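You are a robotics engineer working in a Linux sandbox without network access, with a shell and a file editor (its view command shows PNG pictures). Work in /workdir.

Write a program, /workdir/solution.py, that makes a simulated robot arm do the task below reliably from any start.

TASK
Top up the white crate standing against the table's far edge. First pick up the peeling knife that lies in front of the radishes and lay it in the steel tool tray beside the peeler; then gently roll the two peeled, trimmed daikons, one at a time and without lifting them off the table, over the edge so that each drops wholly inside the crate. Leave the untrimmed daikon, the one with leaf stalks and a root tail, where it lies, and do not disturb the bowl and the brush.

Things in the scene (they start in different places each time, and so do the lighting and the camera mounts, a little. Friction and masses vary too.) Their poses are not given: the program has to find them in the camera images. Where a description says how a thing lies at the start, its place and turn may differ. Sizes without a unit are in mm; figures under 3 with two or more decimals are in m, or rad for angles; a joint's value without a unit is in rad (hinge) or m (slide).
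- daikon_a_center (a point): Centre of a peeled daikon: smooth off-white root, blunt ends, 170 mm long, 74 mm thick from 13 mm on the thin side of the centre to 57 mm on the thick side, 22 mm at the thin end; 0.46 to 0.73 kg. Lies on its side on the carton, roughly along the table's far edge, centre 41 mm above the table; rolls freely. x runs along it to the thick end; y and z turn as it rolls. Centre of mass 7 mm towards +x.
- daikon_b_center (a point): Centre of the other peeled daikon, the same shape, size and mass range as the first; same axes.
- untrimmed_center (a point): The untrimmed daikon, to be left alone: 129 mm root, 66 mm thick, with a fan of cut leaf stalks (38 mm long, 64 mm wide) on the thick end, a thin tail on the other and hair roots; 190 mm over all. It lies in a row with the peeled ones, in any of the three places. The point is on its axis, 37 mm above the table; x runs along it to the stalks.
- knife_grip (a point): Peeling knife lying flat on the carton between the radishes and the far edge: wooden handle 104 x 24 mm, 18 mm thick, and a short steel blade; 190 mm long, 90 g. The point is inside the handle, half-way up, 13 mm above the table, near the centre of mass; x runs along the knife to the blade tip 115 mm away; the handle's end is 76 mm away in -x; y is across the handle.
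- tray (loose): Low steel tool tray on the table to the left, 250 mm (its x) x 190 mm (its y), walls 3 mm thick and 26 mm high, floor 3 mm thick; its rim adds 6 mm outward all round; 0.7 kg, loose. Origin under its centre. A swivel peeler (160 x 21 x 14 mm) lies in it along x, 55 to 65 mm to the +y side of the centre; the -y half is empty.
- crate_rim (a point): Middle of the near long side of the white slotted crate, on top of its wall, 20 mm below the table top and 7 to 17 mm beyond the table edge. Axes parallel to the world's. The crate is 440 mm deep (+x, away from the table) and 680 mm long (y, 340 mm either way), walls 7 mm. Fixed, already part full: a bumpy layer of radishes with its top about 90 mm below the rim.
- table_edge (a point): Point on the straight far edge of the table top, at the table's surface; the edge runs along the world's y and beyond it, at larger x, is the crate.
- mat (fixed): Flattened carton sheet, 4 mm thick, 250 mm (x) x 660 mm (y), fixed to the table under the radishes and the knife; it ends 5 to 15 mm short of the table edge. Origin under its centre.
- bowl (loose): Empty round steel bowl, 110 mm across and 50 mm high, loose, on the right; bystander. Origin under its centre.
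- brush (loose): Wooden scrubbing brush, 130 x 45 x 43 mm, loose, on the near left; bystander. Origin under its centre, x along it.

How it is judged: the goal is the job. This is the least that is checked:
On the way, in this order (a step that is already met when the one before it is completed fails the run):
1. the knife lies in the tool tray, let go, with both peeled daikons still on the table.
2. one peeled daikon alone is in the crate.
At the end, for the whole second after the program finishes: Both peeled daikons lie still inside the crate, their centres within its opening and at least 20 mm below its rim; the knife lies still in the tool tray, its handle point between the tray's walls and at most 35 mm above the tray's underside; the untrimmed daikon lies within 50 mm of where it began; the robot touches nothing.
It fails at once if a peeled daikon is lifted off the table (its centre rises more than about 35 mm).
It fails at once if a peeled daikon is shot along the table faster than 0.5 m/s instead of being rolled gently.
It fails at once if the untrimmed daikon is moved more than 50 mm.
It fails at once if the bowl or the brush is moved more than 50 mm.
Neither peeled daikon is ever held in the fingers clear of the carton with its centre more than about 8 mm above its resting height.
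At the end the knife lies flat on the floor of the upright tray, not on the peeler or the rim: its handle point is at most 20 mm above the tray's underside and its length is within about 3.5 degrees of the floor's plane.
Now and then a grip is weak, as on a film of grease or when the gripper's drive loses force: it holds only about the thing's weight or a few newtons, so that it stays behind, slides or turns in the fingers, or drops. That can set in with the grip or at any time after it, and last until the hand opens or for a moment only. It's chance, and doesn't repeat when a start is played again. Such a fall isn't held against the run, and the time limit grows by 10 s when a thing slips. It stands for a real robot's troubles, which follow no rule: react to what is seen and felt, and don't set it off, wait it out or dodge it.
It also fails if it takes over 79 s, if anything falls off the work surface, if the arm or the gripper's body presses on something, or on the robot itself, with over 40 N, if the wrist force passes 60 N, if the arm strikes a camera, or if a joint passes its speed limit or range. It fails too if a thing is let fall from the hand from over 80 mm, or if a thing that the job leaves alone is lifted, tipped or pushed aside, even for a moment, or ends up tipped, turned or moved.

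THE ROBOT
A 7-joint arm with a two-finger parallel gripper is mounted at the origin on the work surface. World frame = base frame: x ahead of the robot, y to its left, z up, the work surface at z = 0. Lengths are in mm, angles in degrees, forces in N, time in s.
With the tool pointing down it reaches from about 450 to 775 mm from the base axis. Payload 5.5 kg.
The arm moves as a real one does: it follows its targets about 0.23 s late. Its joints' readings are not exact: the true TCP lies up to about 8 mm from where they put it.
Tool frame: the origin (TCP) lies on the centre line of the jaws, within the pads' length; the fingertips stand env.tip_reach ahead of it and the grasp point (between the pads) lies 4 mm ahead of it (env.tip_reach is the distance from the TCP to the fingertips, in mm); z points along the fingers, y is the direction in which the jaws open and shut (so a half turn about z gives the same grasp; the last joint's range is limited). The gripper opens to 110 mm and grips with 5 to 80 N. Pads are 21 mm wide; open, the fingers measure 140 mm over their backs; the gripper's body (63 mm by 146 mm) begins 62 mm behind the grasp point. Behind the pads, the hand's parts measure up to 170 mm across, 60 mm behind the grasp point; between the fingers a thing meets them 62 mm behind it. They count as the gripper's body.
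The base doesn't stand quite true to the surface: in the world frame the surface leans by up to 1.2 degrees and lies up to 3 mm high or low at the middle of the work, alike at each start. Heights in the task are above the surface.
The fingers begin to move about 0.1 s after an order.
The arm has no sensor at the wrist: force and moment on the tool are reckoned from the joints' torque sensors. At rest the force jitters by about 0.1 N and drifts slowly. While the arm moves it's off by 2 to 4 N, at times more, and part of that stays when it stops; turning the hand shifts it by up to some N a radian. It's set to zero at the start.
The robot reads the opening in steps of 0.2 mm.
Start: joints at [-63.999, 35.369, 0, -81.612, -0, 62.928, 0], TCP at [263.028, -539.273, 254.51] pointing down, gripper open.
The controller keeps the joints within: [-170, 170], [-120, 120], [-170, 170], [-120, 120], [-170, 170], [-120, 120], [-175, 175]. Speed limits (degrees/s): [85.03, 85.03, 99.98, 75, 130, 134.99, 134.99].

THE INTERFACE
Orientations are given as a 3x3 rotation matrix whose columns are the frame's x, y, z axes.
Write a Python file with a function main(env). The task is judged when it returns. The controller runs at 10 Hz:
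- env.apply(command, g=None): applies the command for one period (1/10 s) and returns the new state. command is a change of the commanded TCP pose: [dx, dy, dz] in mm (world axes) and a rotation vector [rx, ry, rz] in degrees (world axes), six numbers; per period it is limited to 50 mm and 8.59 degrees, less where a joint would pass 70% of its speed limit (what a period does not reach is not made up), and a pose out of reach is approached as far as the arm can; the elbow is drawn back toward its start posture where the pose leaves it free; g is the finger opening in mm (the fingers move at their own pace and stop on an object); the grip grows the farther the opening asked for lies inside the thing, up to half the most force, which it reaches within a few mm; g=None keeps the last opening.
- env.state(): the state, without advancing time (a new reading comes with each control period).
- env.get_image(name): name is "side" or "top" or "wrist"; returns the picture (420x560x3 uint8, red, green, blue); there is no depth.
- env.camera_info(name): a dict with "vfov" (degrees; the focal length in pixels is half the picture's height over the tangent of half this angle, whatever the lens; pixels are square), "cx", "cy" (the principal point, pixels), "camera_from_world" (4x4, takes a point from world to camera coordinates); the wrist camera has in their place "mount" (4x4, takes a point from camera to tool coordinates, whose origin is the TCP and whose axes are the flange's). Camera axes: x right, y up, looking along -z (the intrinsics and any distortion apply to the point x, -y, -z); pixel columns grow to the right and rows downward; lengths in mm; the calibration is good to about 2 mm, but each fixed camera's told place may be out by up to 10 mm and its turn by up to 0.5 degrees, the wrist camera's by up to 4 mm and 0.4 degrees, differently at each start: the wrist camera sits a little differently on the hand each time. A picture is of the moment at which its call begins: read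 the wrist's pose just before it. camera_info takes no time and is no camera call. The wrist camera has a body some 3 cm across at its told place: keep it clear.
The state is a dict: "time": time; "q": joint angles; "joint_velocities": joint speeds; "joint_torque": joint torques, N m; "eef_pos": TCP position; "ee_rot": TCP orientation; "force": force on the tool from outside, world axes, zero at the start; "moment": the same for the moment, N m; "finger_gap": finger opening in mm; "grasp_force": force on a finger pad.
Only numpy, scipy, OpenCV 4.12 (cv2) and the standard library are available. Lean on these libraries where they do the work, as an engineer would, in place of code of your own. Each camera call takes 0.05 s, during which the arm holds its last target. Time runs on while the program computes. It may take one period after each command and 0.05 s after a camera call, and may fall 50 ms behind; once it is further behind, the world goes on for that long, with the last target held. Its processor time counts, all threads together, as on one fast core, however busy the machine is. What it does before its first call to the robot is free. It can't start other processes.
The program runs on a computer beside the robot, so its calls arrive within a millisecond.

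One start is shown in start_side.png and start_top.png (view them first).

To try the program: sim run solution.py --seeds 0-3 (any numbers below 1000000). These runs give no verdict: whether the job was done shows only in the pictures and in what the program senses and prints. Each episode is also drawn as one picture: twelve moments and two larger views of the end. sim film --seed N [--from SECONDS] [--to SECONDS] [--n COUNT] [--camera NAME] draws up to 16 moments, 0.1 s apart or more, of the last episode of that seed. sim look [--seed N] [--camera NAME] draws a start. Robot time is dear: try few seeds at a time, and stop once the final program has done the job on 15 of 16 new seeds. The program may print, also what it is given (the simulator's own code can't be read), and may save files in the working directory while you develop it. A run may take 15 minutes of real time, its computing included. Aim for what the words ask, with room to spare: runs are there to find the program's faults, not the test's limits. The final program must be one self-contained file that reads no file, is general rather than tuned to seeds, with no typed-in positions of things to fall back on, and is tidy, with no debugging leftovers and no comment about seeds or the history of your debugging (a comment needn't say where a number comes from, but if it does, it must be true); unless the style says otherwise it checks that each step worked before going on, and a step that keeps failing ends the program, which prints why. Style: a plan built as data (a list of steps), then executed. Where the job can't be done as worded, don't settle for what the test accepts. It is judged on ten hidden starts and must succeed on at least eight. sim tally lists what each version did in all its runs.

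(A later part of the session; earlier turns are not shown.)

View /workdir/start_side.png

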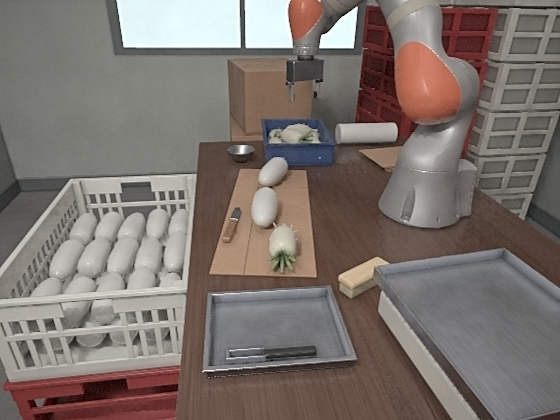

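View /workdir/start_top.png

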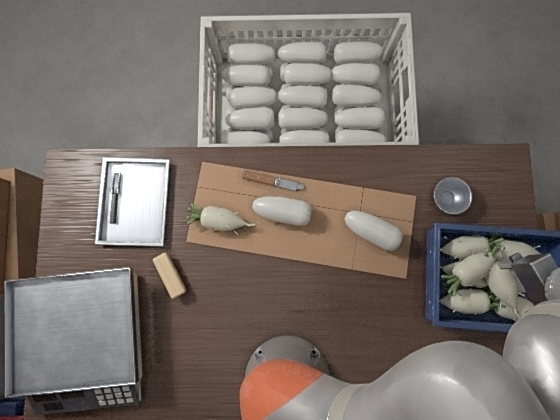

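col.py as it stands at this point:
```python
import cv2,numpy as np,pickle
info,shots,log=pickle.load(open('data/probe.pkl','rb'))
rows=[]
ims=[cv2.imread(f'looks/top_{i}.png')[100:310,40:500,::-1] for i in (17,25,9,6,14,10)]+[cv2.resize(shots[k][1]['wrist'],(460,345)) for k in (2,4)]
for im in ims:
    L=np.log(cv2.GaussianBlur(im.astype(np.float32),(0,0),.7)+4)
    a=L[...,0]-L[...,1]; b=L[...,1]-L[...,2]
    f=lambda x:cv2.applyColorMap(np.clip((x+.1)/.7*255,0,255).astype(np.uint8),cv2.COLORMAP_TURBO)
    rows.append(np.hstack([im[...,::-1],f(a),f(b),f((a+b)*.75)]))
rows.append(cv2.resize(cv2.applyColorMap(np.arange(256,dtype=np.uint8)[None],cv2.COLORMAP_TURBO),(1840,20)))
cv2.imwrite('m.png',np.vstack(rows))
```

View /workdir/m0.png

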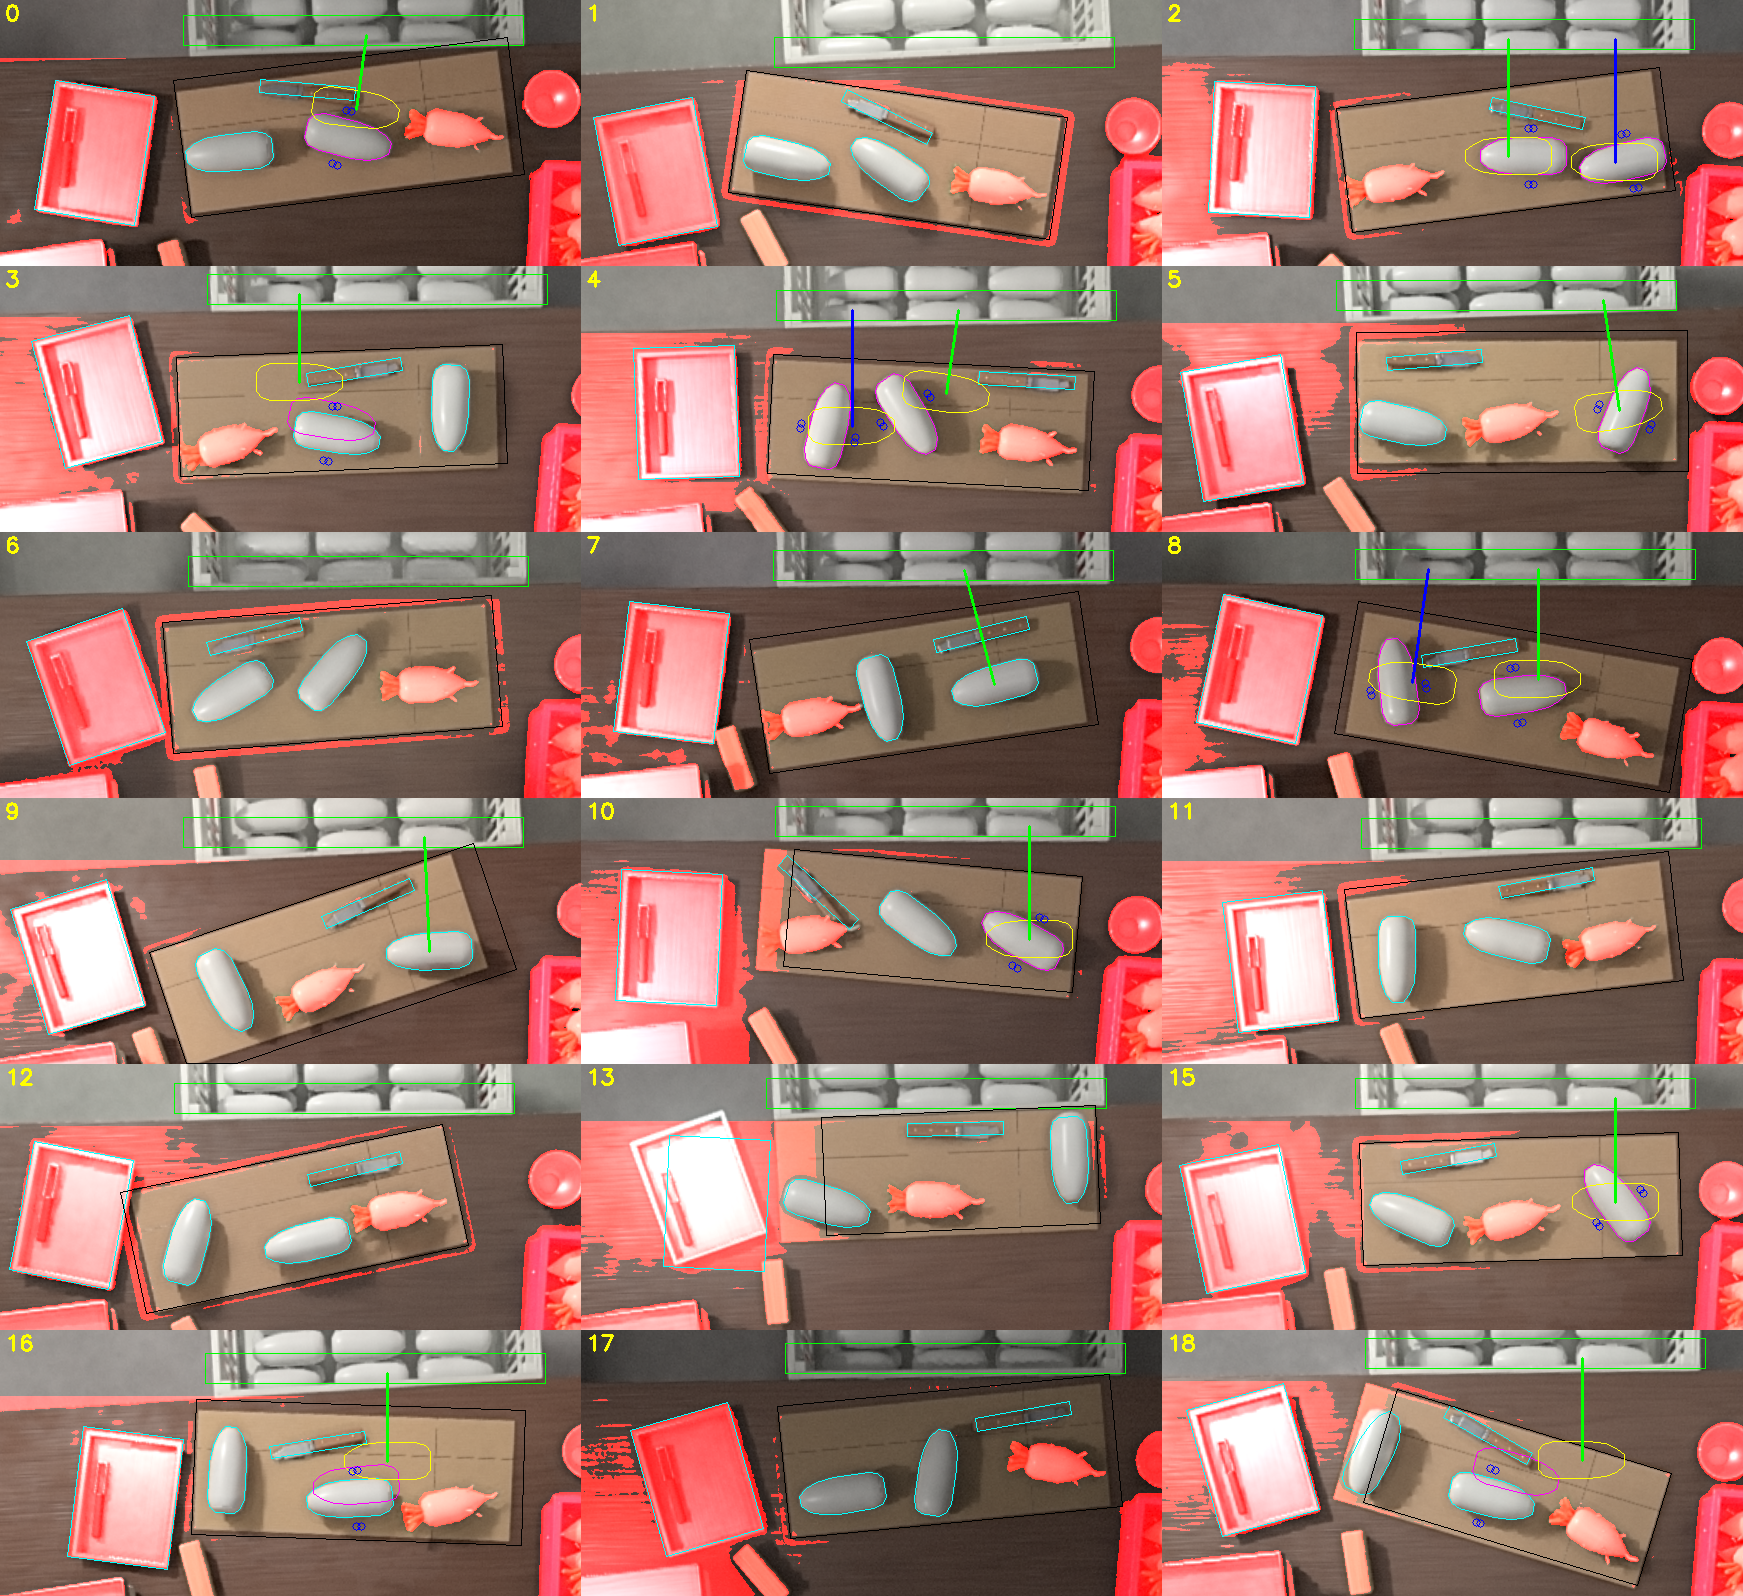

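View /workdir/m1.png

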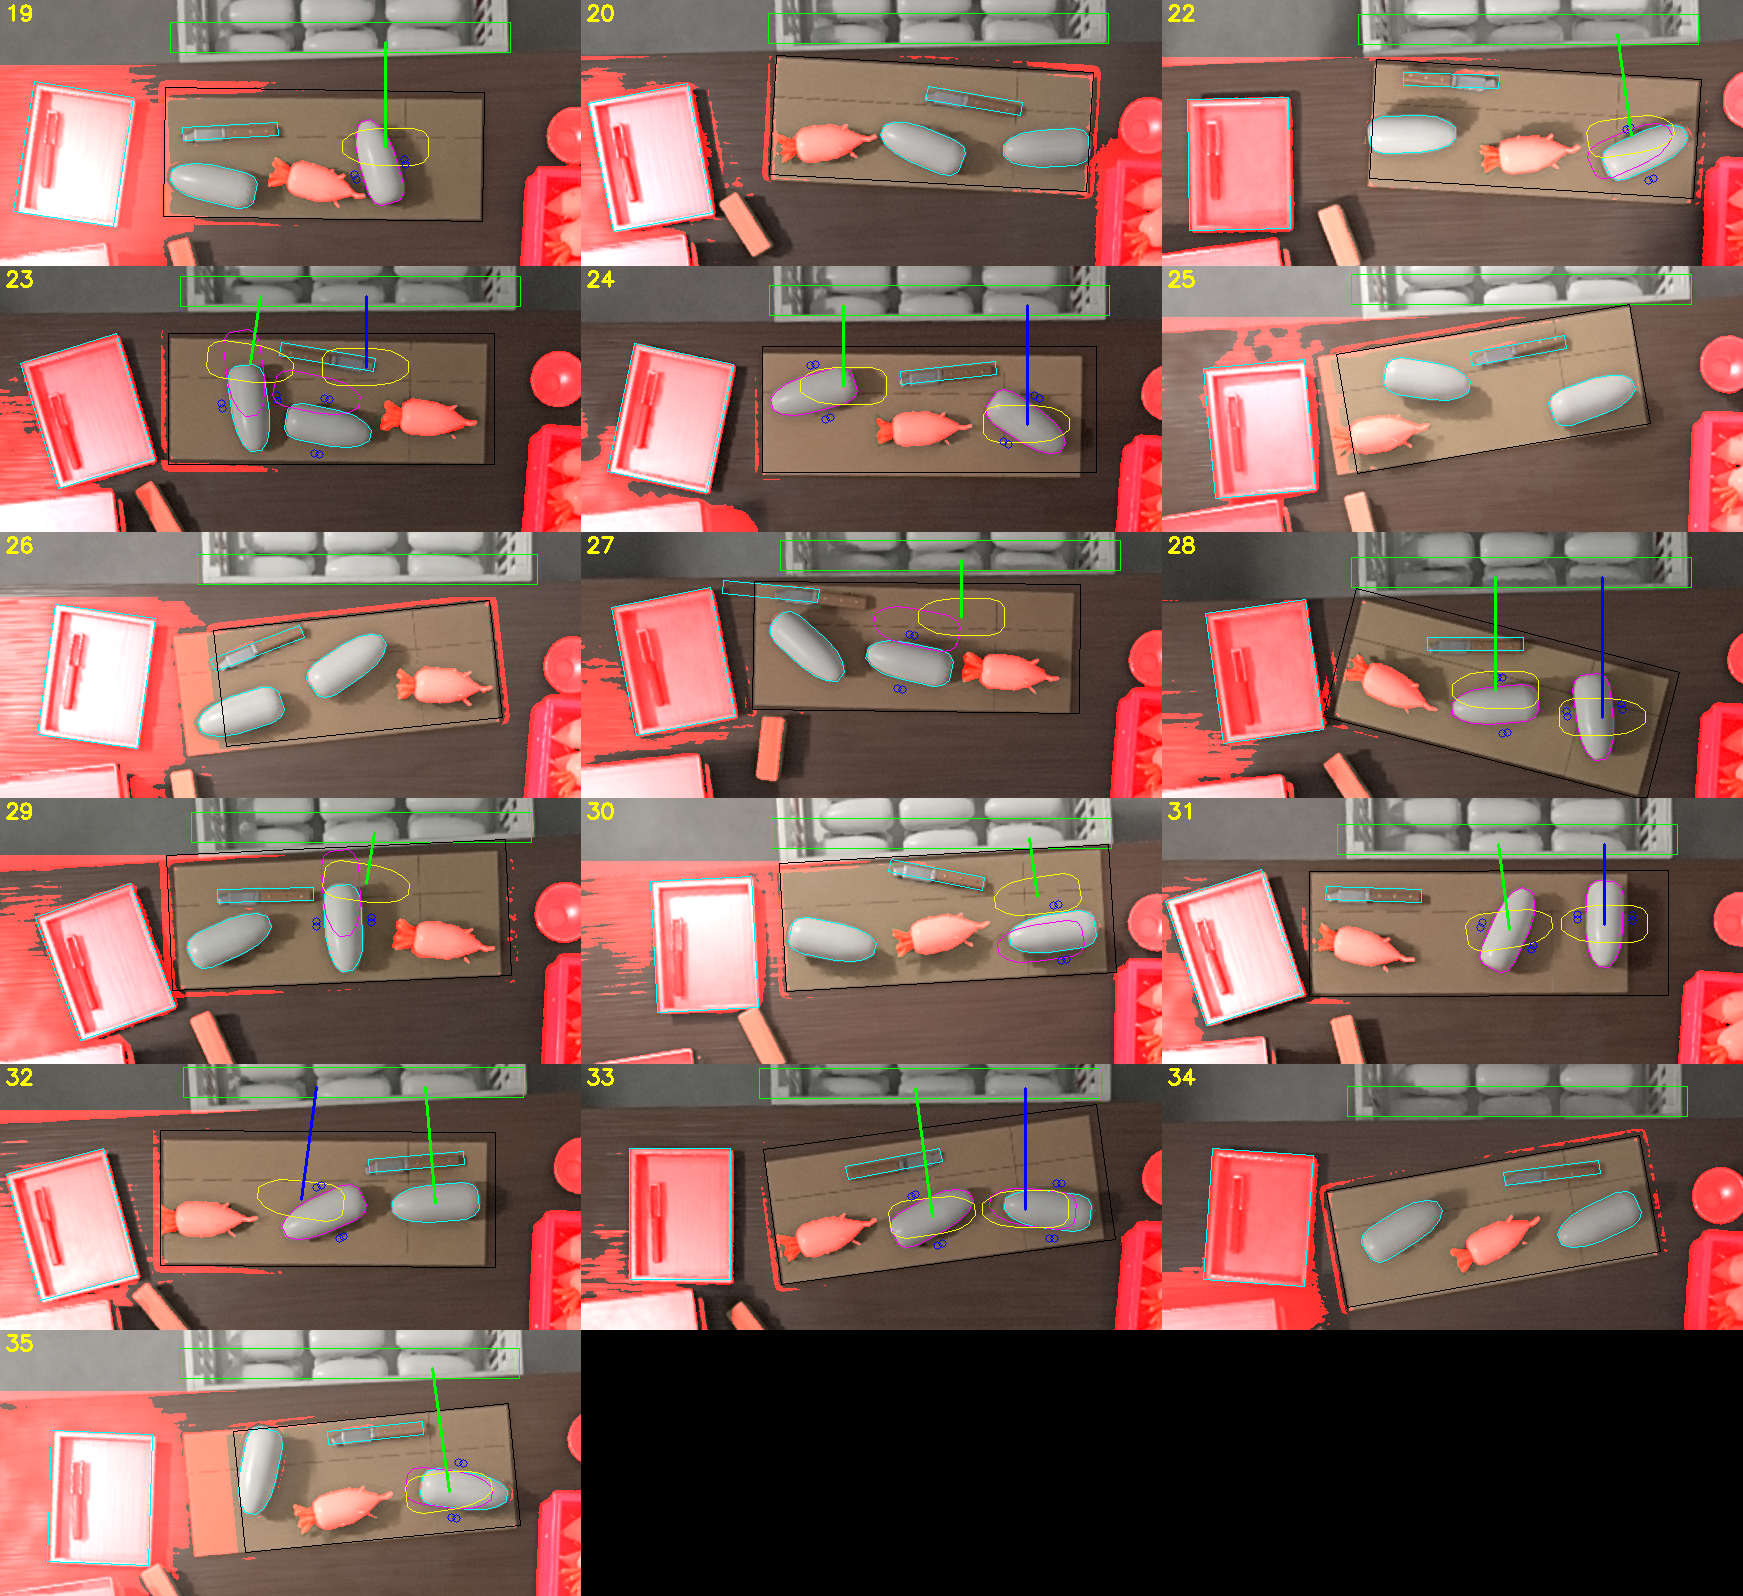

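```bash
cd /workdir; cat > col.py <<'E'
import cv2,numpy as np,pickle
rows=[]
for im in [cv2.imread(f'looks/top_{i}.png')[110:310,40:500,::-1] for i in (13,35,26,14,21,27,10,19)]:
    L=np.log(cv2.GaussianBlur(im.astype(np.float32),(0,0),.7)+4)
    a=L[...,0]-L[...,1]; b=L[...,1]-L[...,2]
    f=lambda x:cv2.applyColorMap(np.clip((x+.1)/.7*255,0,255).astype(np.uint8),cv2.COLORMAP_TURBO)
    rows.append(np.hstack([im[...,::-1],f(a*1.5),f(a+b),f((b-.5*a)*2+.1)]))
r=cv2.resize(cv2.applyColorMap(np.arange(256,dtype=np.uint8)[None],cv2.COLORMAP_TURBO),(1840,20))
for k in range(7): cv2.putText(r,'|%.1f'%(k/10-.1),(int(k/7*1840),15),0,.5,(255,255,255))
cv2.imwrite('m.png',np.vstack(rows+[r]))
E
python3 col.py
```

View /workdir/m.png

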